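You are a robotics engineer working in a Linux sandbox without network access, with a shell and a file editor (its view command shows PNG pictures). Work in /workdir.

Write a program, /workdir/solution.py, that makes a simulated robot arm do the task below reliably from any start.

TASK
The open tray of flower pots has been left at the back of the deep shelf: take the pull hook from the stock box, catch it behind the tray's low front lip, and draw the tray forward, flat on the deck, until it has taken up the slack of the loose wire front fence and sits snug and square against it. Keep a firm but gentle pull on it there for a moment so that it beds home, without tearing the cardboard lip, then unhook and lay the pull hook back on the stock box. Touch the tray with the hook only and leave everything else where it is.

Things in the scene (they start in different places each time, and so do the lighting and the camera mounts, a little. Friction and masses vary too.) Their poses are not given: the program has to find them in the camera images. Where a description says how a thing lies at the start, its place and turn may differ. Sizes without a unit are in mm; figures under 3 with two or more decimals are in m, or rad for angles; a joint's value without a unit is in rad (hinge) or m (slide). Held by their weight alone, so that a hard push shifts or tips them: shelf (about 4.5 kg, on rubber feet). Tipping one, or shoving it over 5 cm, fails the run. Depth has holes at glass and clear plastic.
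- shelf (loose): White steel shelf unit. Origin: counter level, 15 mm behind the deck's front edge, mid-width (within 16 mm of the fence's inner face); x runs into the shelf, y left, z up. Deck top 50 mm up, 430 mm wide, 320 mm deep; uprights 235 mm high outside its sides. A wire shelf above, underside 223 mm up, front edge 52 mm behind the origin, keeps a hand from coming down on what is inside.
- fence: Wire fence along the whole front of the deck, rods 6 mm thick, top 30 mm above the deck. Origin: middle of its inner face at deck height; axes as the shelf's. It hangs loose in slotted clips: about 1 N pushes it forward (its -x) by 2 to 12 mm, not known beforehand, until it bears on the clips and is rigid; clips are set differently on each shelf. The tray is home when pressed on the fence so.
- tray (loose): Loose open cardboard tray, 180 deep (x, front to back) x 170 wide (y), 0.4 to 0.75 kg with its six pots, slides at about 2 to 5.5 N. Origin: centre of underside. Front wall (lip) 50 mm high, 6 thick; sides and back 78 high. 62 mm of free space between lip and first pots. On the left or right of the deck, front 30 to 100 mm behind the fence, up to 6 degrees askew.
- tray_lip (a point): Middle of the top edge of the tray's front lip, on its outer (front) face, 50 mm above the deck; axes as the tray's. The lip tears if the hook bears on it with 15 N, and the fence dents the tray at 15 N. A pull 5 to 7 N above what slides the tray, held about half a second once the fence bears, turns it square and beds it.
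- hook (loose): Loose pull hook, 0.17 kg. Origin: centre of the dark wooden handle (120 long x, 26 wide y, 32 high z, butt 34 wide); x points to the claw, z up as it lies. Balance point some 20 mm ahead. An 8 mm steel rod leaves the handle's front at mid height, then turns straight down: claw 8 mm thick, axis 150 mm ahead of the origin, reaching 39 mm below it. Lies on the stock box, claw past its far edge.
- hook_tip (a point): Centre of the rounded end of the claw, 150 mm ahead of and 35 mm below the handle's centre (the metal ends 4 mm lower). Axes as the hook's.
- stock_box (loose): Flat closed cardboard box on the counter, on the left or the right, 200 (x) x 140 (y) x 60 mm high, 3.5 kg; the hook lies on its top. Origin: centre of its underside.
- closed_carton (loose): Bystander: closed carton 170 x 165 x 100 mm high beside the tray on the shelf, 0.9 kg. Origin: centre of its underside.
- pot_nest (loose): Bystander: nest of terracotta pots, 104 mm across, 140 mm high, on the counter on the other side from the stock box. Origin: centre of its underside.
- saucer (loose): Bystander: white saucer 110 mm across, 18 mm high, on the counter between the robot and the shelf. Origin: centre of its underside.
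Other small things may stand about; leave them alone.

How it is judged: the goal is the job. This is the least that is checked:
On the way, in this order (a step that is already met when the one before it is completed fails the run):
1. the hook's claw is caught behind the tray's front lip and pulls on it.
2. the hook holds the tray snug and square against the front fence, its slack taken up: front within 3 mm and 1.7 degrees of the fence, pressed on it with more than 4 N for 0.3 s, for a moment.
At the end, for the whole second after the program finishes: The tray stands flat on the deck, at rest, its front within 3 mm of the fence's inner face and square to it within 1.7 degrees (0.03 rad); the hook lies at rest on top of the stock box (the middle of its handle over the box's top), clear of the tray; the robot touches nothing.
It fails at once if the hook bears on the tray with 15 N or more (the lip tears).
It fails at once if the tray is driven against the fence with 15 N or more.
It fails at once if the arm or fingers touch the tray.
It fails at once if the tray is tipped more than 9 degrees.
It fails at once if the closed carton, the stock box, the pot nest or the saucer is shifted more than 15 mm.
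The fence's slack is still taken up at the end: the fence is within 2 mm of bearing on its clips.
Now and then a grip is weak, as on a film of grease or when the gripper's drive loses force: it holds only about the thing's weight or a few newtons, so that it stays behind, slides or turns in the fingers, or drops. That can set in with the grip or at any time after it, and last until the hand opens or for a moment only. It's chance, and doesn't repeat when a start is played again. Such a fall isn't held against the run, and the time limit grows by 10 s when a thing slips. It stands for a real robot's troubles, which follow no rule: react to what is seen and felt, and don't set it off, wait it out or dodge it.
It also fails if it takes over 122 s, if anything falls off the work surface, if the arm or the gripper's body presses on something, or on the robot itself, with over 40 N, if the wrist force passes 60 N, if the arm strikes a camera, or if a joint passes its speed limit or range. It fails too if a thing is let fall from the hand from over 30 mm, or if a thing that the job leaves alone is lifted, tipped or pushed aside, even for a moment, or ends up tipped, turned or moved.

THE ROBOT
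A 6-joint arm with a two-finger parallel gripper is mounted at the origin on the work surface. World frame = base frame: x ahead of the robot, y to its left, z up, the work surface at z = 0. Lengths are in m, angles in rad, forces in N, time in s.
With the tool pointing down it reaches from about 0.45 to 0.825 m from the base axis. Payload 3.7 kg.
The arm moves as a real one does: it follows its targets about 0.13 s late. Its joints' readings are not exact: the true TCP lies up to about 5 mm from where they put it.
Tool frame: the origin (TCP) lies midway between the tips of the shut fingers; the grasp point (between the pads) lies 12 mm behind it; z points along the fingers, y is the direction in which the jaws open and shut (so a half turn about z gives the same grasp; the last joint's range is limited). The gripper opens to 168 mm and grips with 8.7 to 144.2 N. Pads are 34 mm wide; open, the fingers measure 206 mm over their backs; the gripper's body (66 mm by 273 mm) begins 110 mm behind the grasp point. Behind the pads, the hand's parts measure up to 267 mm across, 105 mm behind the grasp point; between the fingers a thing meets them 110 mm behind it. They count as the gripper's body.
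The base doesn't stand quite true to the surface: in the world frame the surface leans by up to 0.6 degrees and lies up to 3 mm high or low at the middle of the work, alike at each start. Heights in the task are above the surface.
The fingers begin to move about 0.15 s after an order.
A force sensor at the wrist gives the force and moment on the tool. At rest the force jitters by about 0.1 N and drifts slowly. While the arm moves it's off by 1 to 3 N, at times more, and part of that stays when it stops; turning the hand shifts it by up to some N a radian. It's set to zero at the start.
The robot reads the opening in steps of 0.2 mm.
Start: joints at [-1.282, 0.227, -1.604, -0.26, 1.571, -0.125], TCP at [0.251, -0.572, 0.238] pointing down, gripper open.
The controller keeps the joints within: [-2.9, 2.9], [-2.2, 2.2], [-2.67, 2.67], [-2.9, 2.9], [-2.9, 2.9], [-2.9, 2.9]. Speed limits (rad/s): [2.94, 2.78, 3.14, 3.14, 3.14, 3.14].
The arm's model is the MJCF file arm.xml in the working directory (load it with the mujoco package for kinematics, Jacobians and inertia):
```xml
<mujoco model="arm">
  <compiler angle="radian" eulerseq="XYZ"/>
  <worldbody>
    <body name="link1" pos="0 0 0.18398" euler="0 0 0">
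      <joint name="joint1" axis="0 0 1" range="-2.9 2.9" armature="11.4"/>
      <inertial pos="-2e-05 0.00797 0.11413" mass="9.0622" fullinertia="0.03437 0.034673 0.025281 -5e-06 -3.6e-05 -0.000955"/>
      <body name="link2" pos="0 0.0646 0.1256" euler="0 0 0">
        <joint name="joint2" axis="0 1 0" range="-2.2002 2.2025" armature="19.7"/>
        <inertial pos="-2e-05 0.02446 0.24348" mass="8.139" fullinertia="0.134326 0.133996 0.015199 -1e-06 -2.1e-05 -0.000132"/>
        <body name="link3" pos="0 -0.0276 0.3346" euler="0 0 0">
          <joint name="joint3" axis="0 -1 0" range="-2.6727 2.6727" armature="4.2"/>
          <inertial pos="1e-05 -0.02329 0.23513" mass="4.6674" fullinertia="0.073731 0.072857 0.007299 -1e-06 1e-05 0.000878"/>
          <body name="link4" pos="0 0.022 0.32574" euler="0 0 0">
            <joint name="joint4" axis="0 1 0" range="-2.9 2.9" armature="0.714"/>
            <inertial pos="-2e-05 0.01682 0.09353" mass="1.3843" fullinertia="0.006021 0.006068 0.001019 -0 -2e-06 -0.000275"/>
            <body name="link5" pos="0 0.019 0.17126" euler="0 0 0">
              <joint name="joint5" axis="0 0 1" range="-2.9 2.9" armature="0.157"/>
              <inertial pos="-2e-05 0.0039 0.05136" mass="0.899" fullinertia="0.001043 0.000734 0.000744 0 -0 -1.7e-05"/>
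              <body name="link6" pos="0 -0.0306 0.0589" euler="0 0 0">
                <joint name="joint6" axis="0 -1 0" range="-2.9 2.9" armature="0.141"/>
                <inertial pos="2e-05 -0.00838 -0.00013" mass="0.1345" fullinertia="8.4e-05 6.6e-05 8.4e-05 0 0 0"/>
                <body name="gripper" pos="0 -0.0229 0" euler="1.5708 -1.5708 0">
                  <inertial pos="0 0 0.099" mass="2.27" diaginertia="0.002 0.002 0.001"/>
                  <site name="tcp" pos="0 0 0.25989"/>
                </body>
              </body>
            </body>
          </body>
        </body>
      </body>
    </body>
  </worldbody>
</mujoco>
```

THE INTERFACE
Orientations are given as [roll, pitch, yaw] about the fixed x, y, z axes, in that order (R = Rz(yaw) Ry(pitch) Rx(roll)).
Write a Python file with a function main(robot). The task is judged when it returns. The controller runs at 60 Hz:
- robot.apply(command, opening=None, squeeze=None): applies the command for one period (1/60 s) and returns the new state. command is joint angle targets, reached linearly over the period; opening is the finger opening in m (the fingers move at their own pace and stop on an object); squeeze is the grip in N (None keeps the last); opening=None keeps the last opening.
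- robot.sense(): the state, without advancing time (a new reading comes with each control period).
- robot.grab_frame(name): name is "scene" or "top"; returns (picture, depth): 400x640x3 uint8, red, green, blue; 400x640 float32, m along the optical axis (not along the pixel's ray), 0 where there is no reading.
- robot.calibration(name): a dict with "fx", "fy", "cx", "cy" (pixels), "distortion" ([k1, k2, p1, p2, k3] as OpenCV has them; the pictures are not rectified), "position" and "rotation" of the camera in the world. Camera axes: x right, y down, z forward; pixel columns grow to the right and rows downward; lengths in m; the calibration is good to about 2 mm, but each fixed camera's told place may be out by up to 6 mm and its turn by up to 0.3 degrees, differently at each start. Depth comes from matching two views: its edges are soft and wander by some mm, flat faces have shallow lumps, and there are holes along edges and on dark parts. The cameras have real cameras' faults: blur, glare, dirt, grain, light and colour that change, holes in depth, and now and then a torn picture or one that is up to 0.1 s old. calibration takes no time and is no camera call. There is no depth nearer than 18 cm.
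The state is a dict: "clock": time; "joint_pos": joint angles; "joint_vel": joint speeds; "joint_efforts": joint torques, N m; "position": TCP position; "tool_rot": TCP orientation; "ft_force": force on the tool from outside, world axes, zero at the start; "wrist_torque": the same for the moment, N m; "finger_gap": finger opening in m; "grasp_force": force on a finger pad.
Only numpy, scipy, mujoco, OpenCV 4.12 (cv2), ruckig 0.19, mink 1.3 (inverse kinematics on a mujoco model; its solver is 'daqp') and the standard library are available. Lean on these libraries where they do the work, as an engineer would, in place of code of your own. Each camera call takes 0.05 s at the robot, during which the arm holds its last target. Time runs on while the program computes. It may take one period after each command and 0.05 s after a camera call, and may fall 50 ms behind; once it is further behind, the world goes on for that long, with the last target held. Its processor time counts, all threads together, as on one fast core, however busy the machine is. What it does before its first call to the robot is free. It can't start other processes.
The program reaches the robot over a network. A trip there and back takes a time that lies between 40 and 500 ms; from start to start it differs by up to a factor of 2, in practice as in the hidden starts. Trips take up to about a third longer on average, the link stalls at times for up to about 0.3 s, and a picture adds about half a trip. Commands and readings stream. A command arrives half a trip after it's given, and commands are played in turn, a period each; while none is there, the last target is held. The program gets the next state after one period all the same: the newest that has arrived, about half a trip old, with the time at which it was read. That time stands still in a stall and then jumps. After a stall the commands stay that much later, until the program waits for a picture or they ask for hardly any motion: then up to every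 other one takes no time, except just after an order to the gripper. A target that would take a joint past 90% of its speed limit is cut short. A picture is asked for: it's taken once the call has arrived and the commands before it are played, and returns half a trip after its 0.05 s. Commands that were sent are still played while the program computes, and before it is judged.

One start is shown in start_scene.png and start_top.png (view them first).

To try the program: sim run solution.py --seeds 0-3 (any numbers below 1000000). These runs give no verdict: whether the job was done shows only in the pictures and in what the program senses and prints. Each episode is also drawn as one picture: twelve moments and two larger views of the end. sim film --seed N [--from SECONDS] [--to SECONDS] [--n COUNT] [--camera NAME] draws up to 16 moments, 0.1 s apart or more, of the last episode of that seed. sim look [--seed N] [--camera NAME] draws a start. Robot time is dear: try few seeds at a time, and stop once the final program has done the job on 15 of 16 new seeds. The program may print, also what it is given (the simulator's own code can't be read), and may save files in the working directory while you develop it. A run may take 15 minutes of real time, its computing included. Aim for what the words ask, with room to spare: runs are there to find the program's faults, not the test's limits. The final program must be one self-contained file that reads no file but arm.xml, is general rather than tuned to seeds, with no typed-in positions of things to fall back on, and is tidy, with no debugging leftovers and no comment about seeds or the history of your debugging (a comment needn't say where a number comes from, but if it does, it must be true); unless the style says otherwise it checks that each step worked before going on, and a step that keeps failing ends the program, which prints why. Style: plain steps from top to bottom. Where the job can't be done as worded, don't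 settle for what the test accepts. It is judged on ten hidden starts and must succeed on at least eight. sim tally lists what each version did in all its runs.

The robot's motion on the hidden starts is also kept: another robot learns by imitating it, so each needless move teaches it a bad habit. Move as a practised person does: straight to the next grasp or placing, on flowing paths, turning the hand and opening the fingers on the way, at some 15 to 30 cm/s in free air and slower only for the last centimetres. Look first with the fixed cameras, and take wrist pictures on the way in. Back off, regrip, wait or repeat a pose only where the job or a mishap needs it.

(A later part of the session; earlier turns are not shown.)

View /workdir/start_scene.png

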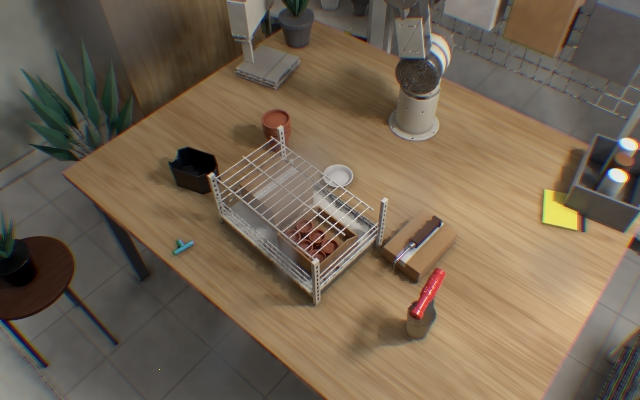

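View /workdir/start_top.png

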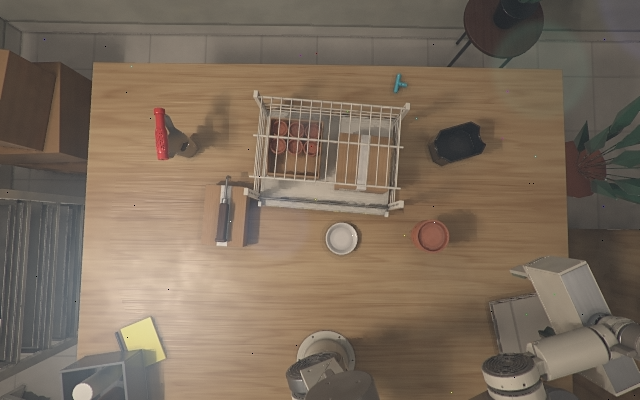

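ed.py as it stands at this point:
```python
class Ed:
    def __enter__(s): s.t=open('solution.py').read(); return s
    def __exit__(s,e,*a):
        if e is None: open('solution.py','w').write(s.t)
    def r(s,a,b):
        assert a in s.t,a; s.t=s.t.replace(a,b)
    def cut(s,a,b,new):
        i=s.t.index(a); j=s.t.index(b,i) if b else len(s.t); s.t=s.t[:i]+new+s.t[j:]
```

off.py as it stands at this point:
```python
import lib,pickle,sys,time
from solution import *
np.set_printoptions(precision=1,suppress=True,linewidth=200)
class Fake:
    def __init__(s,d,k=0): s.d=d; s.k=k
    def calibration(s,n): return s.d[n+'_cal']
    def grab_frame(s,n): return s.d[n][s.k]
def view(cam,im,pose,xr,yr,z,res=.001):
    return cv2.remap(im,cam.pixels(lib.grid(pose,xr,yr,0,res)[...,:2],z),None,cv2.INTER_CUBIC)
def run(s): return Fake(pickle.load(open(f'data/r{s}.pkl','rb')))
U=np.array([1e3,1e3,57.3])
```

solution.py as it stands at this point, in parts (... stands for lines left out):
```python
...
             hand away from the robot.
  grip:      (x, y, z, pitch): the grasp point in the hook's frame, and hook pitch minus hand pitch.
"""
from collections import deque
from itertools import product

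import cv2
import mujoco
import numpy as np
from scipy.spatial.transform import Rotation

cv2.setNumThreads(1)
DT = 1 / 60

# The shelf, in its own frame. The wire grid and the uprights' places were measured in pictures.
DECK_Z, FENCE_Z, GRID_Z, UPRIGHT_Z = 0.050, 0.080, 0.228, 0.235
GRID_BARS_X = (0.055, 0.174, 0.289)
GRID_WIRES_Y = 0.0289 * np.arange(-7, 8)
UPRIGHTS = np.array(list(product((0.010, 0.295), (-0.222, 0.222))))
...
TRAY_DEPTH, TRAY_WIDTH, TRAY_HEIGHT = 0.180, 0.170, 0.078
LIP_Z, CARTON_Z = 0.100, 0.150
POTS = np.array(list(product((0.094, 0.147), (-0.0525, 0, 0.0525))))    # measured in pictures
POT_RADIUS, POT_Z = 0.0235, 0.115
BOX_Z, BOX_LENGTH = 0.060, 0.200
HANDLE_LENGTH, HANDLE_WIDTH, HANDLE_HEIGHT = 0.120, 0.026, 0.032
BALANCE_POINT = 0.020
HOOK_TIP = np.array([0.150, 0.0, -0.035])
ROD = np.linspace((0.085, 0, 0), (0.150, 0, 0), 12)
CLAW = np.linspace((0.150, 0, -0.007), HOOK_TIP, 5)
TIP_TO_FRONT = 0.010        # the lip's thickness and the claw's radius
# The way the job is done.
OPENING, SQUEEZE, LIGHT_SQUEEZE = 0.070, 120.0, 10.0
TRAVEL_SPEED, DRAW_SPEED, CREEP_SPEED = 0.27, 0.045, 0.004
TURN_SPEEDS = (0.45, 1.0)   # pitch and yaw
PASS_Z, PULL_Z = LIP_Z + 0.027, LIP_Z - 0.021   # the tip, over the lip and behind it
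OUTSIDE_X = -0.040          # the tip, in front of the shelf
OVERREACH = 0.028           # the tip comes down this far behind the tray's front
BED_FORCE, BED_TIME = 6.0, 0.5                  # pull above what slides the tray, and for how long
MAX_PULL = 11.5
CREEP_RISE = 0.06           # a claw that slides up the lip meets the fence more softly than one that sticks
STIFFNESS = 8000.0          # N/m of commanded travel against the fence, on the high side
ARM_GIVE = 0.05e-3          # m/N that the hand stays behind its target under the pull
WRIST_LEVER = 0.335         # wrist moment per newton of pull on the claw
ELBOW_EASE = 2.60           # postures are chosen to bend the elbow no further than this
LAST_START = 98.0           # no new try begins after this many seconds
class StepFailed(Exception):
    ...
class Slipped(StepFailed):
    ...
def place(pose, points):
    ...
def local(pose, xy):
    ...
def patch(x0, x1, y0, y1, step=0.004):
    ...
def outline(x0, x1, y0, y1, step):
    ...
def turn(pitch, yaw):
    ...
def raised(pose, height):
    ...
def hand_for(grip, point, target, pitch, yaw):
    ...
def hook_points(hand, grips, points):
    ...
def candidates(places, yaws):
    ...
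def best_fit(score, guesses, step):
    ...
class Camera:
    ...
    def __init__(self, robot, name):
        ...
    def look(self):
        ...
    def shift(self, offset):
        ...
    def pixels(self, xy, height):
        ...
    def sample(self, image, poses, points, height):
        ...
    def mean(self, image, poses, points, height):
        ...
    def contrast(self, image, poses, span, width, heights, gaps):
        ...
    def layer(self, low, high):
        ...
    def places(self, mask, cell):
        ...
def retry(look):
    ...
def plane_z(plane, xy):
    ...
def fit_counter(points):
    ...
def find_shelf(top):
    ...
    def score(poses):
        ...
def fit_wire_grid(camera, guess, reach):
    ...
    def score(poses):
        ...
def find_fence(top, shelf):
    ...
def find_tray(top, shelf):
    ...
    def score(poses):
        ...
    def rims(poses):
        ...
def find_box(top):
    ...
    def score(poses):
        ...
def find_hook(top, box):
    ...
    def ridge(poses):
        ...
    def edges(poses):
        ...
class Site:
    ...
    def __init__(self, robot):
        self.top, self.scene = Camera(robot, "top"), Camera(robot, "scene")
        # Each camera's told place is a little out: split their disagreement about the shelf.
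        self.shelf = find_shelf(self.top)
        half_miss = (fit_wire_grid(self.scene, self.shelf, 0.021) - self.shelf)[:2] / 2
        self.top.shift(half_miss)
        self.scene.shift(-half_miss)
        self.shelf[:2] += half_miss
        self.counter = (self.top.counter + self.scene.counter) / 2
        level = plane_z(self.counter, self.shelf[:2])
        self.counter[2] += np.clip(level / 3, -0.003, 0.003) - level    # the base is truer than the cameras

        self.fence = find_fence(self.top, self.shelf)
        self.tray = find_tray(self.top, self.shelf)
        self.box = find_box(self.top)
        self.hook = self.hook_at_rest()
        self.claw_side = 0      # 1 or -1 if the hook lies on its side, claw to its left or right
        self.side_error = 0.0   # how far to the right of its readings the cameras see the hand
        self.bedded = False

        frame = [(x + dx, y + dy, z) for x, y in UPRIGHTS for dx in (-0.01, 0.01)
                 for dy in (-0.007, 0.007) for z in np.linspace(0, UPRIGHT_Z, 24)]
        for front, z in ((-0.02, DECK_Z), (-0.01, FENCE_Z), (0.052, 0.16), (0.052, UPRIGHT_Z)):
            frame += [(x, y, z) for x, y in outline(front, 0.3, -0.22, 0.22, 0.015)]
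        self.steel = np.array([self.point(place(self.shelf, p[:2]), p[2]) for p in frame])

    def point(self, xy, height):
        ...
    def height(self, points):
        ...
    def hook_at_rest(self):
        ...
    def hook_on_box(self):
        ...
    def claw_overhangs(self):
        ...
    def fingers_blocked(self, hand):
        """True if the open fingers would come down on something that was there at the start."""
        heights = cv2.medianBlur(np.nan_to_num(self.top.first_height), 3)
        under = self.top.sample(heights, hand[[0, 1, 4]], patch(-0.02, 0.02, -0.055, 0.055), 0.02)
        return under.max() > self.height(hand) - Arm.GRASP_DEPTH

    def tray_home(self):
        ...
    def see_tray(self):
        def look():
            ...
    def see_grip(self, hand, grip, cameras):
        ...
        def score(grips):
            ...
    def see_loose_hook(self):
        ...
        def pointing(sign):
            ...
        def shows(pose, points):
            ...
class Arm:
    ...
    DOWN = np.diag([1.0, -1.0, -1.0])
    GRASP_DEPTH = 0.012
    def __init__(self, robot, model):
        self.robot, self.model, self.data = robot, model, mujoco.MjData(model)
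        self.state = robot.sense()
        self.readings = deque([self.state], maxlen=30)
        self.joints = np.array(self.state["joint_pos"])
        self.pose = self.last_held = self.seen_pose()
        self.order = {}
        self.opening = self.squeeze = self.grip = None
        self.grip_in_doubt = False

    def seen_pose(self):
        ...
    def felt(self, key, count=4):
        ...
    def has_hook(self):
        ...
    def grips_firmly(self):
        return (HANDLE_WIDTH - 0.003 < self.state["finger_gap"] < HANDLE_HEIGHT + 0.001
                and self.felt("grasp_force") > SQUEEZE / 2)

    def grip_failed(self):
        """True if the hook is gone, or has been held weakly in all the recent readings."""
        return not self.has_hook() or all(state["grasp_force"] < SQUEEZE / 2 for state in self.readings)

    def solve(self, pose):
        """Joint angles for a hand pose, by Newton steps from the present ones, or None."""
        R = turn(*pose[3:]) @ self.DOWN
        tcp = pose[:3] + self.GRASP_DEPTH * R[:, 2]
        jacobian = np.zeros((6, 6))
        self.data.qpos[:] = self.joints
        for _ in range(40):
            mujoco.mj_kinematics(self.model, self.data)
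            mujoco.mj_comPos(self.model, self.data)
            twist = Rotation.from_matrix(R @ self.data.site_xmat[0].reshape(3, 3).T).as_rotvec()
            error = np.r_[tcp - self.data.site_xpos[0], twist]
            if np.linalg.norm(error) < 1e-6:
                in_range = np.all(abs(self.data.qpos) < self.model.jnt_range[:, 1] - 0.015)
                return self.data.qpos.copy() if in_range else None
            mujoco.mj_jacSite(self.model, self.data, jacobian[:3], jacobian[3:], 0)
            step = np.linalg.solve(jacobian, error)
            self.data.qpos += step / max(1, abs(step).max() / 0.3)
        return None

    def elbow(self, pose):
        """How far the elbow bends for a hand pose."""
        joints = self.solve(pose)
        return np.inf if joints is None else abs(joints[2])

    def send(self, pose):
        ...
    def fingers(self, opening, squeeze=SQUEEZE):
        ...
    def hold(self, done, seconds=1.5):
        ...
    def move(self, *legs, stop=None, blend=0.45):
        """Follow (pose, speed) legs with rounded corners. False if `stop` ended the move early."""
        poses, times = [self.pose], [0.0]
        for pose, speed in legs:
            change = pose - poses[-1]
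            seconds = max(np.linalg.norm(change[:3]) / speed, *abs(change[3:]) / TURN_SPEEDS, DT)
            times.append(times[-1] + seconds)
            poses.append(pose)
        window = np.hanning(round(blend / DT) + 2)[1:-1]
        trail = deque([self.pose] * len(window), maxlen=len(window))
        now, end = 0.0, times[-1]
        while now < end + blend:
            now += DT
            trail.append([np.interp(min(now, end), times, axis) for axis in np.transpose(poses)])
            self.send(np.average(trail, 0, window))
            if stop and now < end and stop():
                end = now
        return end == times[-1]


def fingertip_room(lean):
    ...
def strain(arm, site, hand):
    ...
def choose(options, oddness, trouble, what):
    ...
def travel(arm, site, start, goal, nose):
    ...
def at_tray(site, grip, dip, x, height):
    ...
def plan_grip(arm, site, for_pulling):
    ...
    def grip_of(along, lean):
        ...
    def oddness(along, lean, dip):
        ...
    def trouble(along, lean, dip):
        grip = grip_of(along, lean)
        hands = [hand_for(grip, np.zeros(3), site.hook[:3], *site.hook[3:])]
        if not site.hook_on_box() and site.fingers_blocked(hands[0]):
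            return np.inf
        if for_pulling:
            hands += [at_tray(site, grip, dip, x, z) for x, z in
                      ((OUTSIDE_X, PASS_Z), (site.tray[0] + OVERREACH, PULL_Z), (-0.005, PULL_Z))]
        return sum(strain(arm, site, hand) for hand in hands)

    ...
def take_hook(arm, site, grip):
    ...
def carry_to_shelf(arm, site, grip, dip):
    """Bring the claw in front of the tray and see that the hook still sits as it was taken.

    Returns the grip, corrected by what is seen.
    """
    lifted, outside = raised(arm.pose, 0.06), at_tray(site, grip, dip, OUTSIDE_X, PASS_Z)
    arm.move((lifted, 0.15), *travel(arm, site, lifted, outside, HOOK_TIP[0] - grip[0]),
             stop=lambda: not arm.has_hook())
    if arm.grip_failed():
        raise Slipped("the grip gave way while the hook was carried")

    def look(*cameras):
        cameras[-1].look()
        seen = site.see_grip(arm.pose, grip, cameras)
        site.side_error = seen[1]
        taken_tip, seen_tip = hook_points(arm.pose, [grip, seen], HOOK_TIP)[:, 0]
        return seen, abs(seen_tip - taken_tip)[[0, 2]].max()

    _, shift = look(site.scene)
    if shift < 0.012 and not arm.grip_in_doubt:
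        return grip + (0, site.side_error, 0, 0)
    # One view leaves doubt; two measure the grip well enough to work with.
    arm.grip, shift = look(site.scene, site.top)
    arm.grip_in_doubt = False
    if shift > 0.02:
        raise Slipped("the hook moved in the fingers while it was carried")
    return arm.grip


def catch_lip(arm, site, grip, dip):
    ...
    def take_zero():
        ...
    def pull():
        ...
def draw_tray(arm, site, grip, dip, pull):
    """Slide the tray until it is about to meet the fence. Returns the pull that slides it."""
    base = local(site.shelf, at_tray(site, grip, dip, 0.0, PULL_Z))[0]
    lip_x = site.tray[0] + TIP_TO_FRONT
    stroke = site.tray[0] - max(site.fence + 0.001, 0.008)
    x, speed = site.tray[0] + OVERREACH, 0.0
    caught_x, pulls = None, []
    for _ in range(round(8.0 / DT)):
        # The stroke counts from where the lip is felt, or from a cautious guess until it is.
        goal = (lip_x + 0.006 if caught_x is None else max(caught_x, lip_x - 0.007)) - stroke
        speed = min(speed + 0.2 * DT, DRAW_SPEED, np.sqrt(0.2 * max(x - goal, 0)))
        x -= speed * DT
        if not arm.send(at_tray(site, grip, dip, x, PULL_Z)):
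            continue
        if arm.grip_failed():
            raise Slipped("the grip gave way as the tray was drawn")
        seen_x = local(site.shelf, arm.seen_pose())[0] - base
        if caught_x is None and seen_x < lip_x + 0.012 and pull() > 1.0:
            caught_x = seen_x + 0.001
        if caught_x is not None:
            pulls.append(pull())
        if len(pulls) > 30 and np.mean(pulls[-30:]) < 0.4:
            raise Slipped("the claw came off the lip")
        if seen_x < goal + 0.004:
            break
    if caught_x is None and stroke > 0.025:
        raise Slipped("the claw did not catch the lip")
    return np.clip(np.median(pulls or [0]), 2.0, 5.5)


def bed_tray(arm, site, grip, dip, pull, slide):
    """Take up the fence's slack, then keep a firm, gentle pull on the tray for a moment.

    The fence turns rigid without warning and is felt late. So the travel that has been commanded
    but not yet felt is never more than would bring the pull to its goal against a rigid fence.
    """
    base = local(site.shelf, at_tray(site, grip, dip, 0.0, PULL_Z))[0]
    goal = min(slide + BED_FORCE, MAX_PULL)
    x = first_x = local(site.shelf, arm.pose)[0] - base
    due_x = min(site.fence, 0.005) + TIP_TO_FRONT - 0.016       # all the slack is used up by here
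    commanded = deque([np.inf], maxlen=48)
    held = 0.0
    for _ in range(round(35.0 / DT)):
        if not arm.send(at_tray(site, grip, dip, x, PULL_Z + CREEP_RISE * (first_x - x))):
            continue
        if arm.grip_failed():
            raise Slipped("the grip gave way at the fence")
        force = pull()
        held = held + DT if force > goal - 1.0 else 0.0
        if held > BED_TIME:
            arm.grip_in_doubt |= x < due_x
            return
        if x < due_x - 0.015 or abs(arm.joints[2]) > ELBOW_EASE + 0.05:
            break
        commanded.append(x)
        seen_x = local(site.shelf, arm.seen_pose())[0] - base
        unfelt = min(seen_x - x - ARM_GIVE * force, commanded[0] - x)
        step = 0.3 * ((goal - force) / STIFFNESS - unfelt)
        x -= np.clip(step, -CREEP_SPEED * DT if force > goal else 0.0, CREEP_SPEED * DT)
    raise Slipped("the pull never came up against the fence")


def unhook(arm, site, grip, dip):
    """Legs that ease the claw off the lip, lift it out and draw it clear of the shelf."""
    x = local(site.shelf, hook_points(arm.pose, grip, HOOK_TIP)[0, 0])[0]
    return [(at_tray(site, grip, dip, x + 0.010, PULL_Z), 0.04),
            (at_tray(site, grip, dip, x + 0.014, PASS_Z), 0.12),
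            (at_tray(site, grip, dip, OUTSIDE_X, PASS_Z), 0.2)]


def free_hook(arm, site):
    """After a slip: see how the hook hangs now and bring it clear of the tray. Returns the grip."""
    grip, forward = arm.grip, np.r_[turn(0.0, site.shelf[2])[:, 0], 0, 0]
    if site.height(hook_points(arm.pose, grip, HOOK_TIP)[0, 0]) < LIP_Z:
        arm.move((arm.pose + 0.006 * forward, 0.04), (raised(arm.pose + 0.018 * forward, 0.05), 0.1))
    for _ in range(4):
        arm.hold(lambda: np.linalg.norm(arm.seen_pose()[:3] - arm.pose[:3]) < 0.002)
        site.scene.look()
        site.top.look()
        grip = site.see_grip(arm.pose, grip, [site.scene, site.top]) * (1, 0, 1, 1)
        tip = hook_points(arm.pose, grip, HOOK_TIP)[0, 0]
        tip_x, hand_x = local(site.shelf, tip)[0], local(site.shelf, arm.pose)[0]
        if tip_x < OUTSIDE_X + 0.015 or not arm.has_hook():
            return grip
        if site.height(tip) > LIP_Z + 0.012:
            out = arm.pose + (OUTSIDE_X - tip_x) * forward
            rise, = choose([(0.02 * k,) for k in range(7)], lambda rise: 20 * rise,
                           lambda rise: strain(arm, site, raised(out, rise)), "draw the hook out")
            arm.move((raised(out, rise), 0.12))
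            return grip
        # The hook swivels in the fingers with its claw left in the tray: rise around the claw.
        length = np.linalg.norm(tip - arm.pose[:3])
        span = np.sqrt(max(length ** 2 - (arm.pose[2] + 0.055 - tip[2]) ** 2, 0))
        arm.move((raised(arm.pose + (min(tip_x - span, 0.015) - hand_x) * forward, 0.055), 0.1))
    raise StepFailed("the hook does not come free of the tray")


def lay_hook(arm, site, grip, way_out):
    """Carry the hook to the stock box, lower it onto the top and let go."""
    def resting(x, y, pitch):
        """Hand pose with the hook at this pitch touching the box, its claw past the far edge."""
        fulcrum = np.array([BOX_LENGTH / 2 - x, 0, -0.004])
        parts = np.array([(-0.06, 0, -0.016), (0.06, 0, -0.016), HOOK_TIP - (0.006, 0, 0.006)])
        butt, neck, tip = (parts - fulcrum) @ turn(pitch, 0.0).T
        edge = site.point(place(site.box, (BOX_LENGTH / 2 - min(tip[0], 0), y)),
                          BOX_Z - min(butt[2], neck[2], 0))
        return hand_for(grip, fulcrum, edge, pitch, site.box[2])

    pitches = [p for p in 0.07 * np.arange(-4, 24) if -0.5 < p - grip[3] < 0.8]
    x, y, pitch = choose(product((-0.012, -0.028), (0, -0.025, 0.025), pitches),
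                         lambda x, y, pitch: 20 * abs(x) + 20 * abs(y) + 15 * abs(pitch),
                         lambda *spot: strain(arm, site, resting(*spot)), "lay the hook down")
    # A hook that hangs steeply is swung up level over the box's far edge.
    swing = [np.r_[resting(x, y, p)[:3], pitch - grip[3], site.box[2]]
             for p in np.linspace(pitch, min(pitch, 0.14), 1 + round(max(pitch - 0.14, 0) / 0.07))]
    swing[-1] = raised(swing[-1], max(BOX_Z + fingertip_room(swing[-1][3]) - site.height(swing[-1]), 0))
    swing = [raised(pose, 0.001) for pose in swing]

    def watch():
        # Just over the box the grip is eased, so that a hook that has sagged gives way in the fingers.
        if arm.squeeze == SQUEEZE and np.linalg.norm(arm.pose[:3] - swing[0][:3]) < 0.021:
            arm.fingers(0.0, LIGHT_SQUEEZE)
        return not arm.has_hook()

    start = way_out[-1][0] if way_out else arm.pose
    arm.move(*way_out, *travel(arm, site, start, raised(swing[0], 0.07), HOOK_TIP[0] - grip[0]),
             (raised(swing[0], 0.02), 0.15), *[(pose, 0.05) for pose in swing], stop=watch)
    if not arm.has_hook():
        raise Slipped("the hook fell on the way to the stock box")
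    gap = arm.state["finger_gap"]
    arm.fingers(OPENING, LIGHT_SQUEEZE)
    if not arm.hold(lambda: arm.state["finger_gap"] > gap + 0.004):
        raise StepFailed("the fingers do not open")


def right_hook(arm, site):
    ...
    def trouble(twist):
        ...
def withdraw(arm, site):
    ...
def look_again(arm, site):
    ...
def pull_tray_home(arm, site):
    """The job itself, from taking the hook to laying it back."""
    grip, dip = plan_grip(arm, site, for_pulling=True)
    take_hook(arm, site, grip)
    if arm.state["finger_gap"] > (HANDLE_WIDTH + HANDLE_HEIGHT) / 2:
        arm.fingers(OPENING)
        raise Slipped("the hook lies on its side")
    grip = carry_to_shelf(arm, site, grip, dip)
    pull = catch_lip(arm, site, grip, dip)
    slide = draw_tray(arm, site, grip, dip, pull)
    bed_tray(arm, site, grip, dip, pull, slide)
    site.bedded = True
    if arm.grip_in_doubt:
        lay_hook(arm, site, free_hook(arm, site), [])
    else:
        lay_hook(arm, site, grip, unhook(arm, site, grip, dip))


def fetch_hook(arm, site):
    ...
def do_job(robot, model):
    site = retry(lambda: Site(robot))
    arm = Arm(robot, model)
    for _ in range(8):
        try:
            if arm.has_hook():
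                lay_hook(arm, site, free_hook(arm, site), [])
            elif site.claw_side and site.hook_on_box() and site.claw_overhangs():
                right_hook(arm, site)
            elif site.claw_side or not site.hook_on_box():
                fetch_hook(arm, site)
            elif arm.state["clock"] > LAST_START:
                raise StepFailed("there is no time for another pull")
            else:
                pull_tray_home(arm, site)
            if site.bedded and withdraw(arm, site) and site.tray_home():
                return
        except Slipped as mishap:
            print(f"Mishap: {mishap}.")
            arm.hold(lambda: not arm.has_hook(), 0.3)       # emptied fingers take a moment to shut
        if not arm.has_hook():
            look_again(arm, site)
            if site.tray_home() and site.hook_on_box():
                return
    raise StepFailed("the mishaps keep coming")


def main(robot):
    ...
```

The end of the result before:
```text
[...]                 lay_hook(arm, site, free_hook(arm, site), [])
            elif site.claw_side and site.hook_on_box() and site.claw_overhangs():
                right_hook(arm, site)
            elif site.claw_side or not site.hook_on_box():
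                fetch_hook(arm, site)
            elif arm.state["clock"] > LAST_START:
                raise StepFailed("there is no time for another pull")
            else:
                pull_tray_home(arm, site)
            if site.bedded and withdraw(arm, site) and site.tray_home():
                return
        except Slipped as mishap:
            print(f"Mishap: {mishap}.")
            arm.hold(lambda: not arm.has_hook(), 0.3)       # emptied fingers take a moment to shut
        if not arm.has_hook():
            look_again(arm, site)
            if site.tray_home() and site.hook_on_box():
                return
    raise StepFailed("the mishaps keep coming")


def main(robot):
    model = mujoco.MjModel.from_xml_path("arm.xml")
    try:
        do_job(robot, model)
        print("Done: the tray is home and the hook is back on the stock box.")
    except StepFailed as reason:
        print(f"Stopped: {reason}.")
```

```bash
cd /workdir; python - <<'E'
from ed import Ed
with Ed() as e:
    e.r("import mujoco\nimport numpy as np\n","import mink\nimport mujoco\nimport numpy as np\nfrom ruckig import InputParameter, OutputParameter, Ruckig\n")
    e.r("        self.robot, self.model, self.data = robot, model, mujoco.MjData(model)\n",'''        self.robot, self.limits = robot, model.jnt_range[:, 1] - 0.015
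        self.configuration = mink.Configuration(model)
        self.task = mink.FrameTask("tcp", "site", position_cost=1.0, orientation_cost=0.3, lm_damping=0.5)
''')
    e.cut("    def solve(self","    def elbow(",'''    def solve(self, pose):
        """Joint angles for a hand pose, near the present ones. None if it is out of reach."""
        R = turn(*pose[3:]) @ self.DOWN
        tcp = pose[:3] + self.GRASP_DEPTH * R[:, 2]
        self.task.set_target(mink.SE3.from_rotation_and_translation(mink.SO3.from_matrix(R), tcp))
        self.configuration.update(self.joints)
        for _ in range(40):
            step = mink.solve_ik(self.configuration, [self.task], 1.0, "daqp", limits=[])
            self.configuration.integrate_inplace(step, 1.0)
            if np.linalg.norm(self.task.compute_error(self.configuration)) < 1e-6:
                return self.configuration.q if np.all(abs(self.configuration.q) < self.limits) else None
        return None

''')
    e.r("with rounded corners. False if `stop` ended the move early.","with rounded corners, and brake early if `stop` says so.")
    e.r("        return end == times[-1]\n","")
    e.r("BED_TIME = 6.0, 0.5                  # pull above what slides the tray, and for how long","BED_TIME = 6.0, 0.4  # pull above what slides the tray, and how long it must be felt")
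    e.r('''HOOK_TIP[0] - grip[0]),
             stop=lambda: not arm.has_hook())''','''HOOK_TIP[0] - grip[0]),
             stop=arm.grip_failed)''')
    e.cut("    x, speed = site.tray[0] + OVERREACH","    if caught_x is None and stroke",'''    planner, wanted, planned = Ruckig(1, DT), InputParameter(1), OutputParameter(1)
    wanted.current_position = [site.tray[0] + OVERREACH]
    wanted.max_velocity, wanted.max_acceleration, wanted.max_jerk = [DRAW_SPEED], [0.2], [2.0]
    caught_x, seen_xs, pulls = None, deque(maxlen=4), []
    for _ in range(round(8.0 / DT)):
        # The stroke counts from where the lip is felt, or from a cautious guess until it is.
        goal = (lip_x + 0.006 if caught_x is None else max(caught_x, lip_x - 0.007)) - stroke
        wanted.target_position = [min(goal, wanted.current_position[0])]
        planner.update(wanted, planned)
        planned.pass_to_input(wanted)
        if not arm.send(at_tray(site, grip, dip, planned.new_position[0], PULL_Z)):
            continue
        if arm.grip_failed():
            raise Slipped("the grip gave way as the tray was drawn")
        seen_xs.append(local(site.shelf, arm.seen_pose())[0] - base)
        if caught_x is None and seen_xs[-1] < lip_x + 0.012 and pull() > 0.8:
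            caught_x = min(seen_xs[0], lip_x + 0.012)       # the last place where the claw was still free
        if caught_x is not None:
            pulls.append(pull())
        if len(pulls) > 30 and np.mean(pulls[-30:]) < 0.4:
            raise Slipped("the claw came off the lip")
        if seen_xs[-1] < goal + 0.006 or pull() > 8.0:
            break
''')
    e.cut("def free_hook","        # The hook swivels",'''def free_hook(arm, site):
    """After a slip: lift the claw out of the tray, watching how the hook hangs now.

    Returns the grip, and legs that draw the hook clear of the shelf.
    """
    def in_shelf(tip):
        x, y = local(site.shelf, tip)
        return x > OUTSIDE_X + 0.015 and abs(y) < UPRIGHTS[:, 1].max()

    grip, forward = arm.grip, np.r_[turn(0.0, site.shelf[2])[:, 0], 0, 0]
    tip = hook_points(arm.pose, grip, HOOK_TIP)[0, 0]
    if in_shelf(tip) and site.height(tip) < LIP_Z:
        arm.move((arm.pose + 0.006 * forward, 0.04), (raised(arm.pose + 0.018 * forward, 0.05), 0.1))
    for _ in range(4):
        site.scene.look()
        site.top.look()
        arm.send(arm.pose)
        if not arm.has_hook():
            raise Slipped("the hook fell from the fingers")
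        grip = site.see_grip(arm.pose, grip, [site.scene, site.top])
        tip = hook_points(arm.pose, grip, HOOK_TIP)[0, 0]
        tip_x, hand_x = local(site.shelf, tip)[0], local(site.shelf, arm.pose)[0]
        if not in_shelf(tip):
            return grip, [(raised(arm.pose, max(BOX_Z + 0.03 - site.height(tip), 0)), 0.15)]
        if site.height(tip) > LIP_Z + 0.012:
            out = arm.pose + (OUTSIDE_X - tip_x) * forward
            rise, = choose([(0.02 * k,) for k in range(7)], lambda rise: 20 * rise,
                           lambda rise: strain(arm, site, raised(out, rise)), "draw the hook out")
            return grip, [(raised(out, rise), 0.12)]
''')
    e.r("free_hook(arm, site), [])","*free_hook(arm, site))")
    e.r("    start = way_out[-1][0] if way_out else arm.pose\n","    start = way_out[-1][0]\n")
    e.r("arm.pose[:3] - swing[0][:3]) < 0.021","arm.pose[:3] - swing[0][:3]) < 0.021")
    e.r("return under.max() > self.height(hand) - Arm.GRASP_DEPTH","return under.max() > max(self.height(hand) - Arm.GRASP_DEPTH, 0.009)")
    e.r("        self.counter[2] += np.clip(level / 3, -0.003, 0.003) - level    # the base is truer than the cameras\n","        # The counter is within 3 mm of z = 0, which is closer than the cameras can tell.\n        self.counter[2] += np.clip(level / 3, -0.003, 0.003) - level\n")
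    e.r("        frame = [(x + dx","        # Points on the shelf's steel that the hand has to keep clear of.\n        frame = [(x + dx")
    e.r("    commanded = deque([np.inf], maxlen=48)\n","    commanded = deque([np.inf], maxlen=round(0.8 / DT))         # anything older has been felt\n")
    e.r("        return sum(strain(arm, site, hand) for hand in hands)\n","""        total = 0.0
        while hands and total < np.inf:
            total += strain(arm, site, hands.pop(0))
        return total
""")
E
cat > mc.py <<'E'
from off import *
import solution as so
from multiprocessing import Pool
np.set_printoptions(precision=3,suppress=True,linewidth=200)
model=mujoco.MjModel.from_xml_path('arm.xml'); s0=lib.load(0)['s0']
class Rb:
    def __init__(s): s.s=dict(s0); s.d=mujoco.MjData(model); s.Q=[]
    def sense(s): return s.s
    def apply(s,q,opening=None,squeeze=None):
        s.s=t=dict(s.s); t['clock']+=DT; s.d.qpos[:]=q; mujoco.mj_kinematics(model,s.d); t['position']=s.d.site_xpos[0].copy(); t['tool_rot']=Rotation.from_matrix(s.d.site_xmat[0].reshape(3,3)).as_euler('xyz')
        if opening is not None: t['finger_gap']=max(opening,.0255); t['grasp_force']=120*(opening==0)
        s.Q.append((q,s.arm.pose.copy(),s.arm.has_hook())); return t
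def one(i):
    g=np.random.default_rng(i); u=g.uniform; S=Site.__new__(Site); S.counter=np.zeros(3)
    while True:
        S.shelf=np.array([u(.465,.6),u(-.145,.145),u(-.09,.09)]); S.box=np.array([u(.32,.5),g.choice([-1,1])*u(.23,.46),u(-.1,.1)])
        h=place(S.box,(u(-.032,0),u(-.02,.02))); x,y=local(S.shelf,h)
        if np.hypot(*h)>.42 and (abs(y)>.32 or x<-.17) and x<-.03: break
    S.hook=np.r_[h,.076,0,S.box[2]+u(-.15,.15)]; S.fence=u(-.002,.014); S.tray=np.array([S.fence+u(.03,.1),g.choice([-1,1])*u(.088,.12),0])
    fr=[(x+dx,y+dy,z) for x,y in UPRIGHTS for dx in(-.01,.01) for dy in(-.007,.007) for z in np.linspace(0,.235,24)]
    for f,z in ((-.02,.05),(-.01,.08),(.052,.16),(.052,.235)): fr+=[(x,y,z) for x,y in outline(f,.3,-.22,.22,.015)]
    S.steel=np.array([S.point(place(S.shelf,p[:2]),p[2]) for p in fr]); r=Rb(); r.arm=a=Arm(r,model); tag=f'{i} shelf {S.shelf} hook {S.hook[[0,1,4]]} loc {local(S.shelf,h)} tray {S.tray[:2]}'
    try:
        t=time.process_time(); grip,dip=plan_grip(a,S,True); t=time.process_time()-t; tag+=f' grip {grip} {dip:.2f}'
        take_hook(a,S,grip); l=raised(a.pose,.06); a.move((l,.15),*travel(a,S,l,at_tray(S,grip,dip,OUTSIDE_X,PASS_Z),.15-grip[0])); catch_lip(a,S,grip,dip)
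        a.move((at_tray(S,grip,dip,-.002,PULL_Z),.1)); eb=abs(a.joints[2]); lay_hook(a,S,grip,unhook(a,S,grip,dip)); a.move((raised(a.pose,.08),.2))
    except StepFailed as e: return tag+' FAIL '+str(e)+' t=%.1f'%a.state['clock'],None
    room=hr=1
    for k,(q,p,held) in enumerate(r.Q[::2]):
        st=(S.steel-p[:3])@turn(*p[3:]); m=min(np.linalg.norm(np.maximum(abs(st-c)-hf,0),axis=1).min() for c,hf in(((0,0,.18),(.033,.137,.075)),((0,0,.05),(.017,.055,.062))))
        if m<room: room,when=m,k/30
        if held: hr=min(hr,np.linalg.norm(hook_points(p,grip,np.vstack([ROD[::3],CLAW]))[0][:,None]-S.steel[:384],axis=2).min())
    Q=np.array([q[0] for q in r.Q]); v=(room,hr,abs(Q[:,2]).max(),abs(np.diff(Q,axis=0)).max()*60,t,eb)
    return (tag+f' {np.array(v)} at {when:.1f}/{len(Q)/60:.1f}' if room<.011 or hr<.02 or eb>2.64 else None),v
R=Pool(4).map(one,range(300))
for t,v in R:
    if t: print(t)
V=np.array([v for t,v in R if v]); print(len(V),V.min(0),np.median(V,0),V.max(0))
E
OMP_NUM_THREADS=1 python mc.py
```

```text
218 shelf [0.597 0.028 0.054] hook [ 0.407  0.301 -0.081] loc [-0.175  0.282] tray [ 0.076 -0.1  ] grip [0.02  0.    0.004 0.14 ] 0.28 [0.017 0.017 2.5   0.805 0.016 2.039] at 9.3/14.6
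300 [0.012 0.017 2.112 0.7   0.003 1.912] [0.018 0.034 2.541 0.924 0.02  2.29 ] [0.024 0.116 2.634 1.597 0.342 2.595]
```

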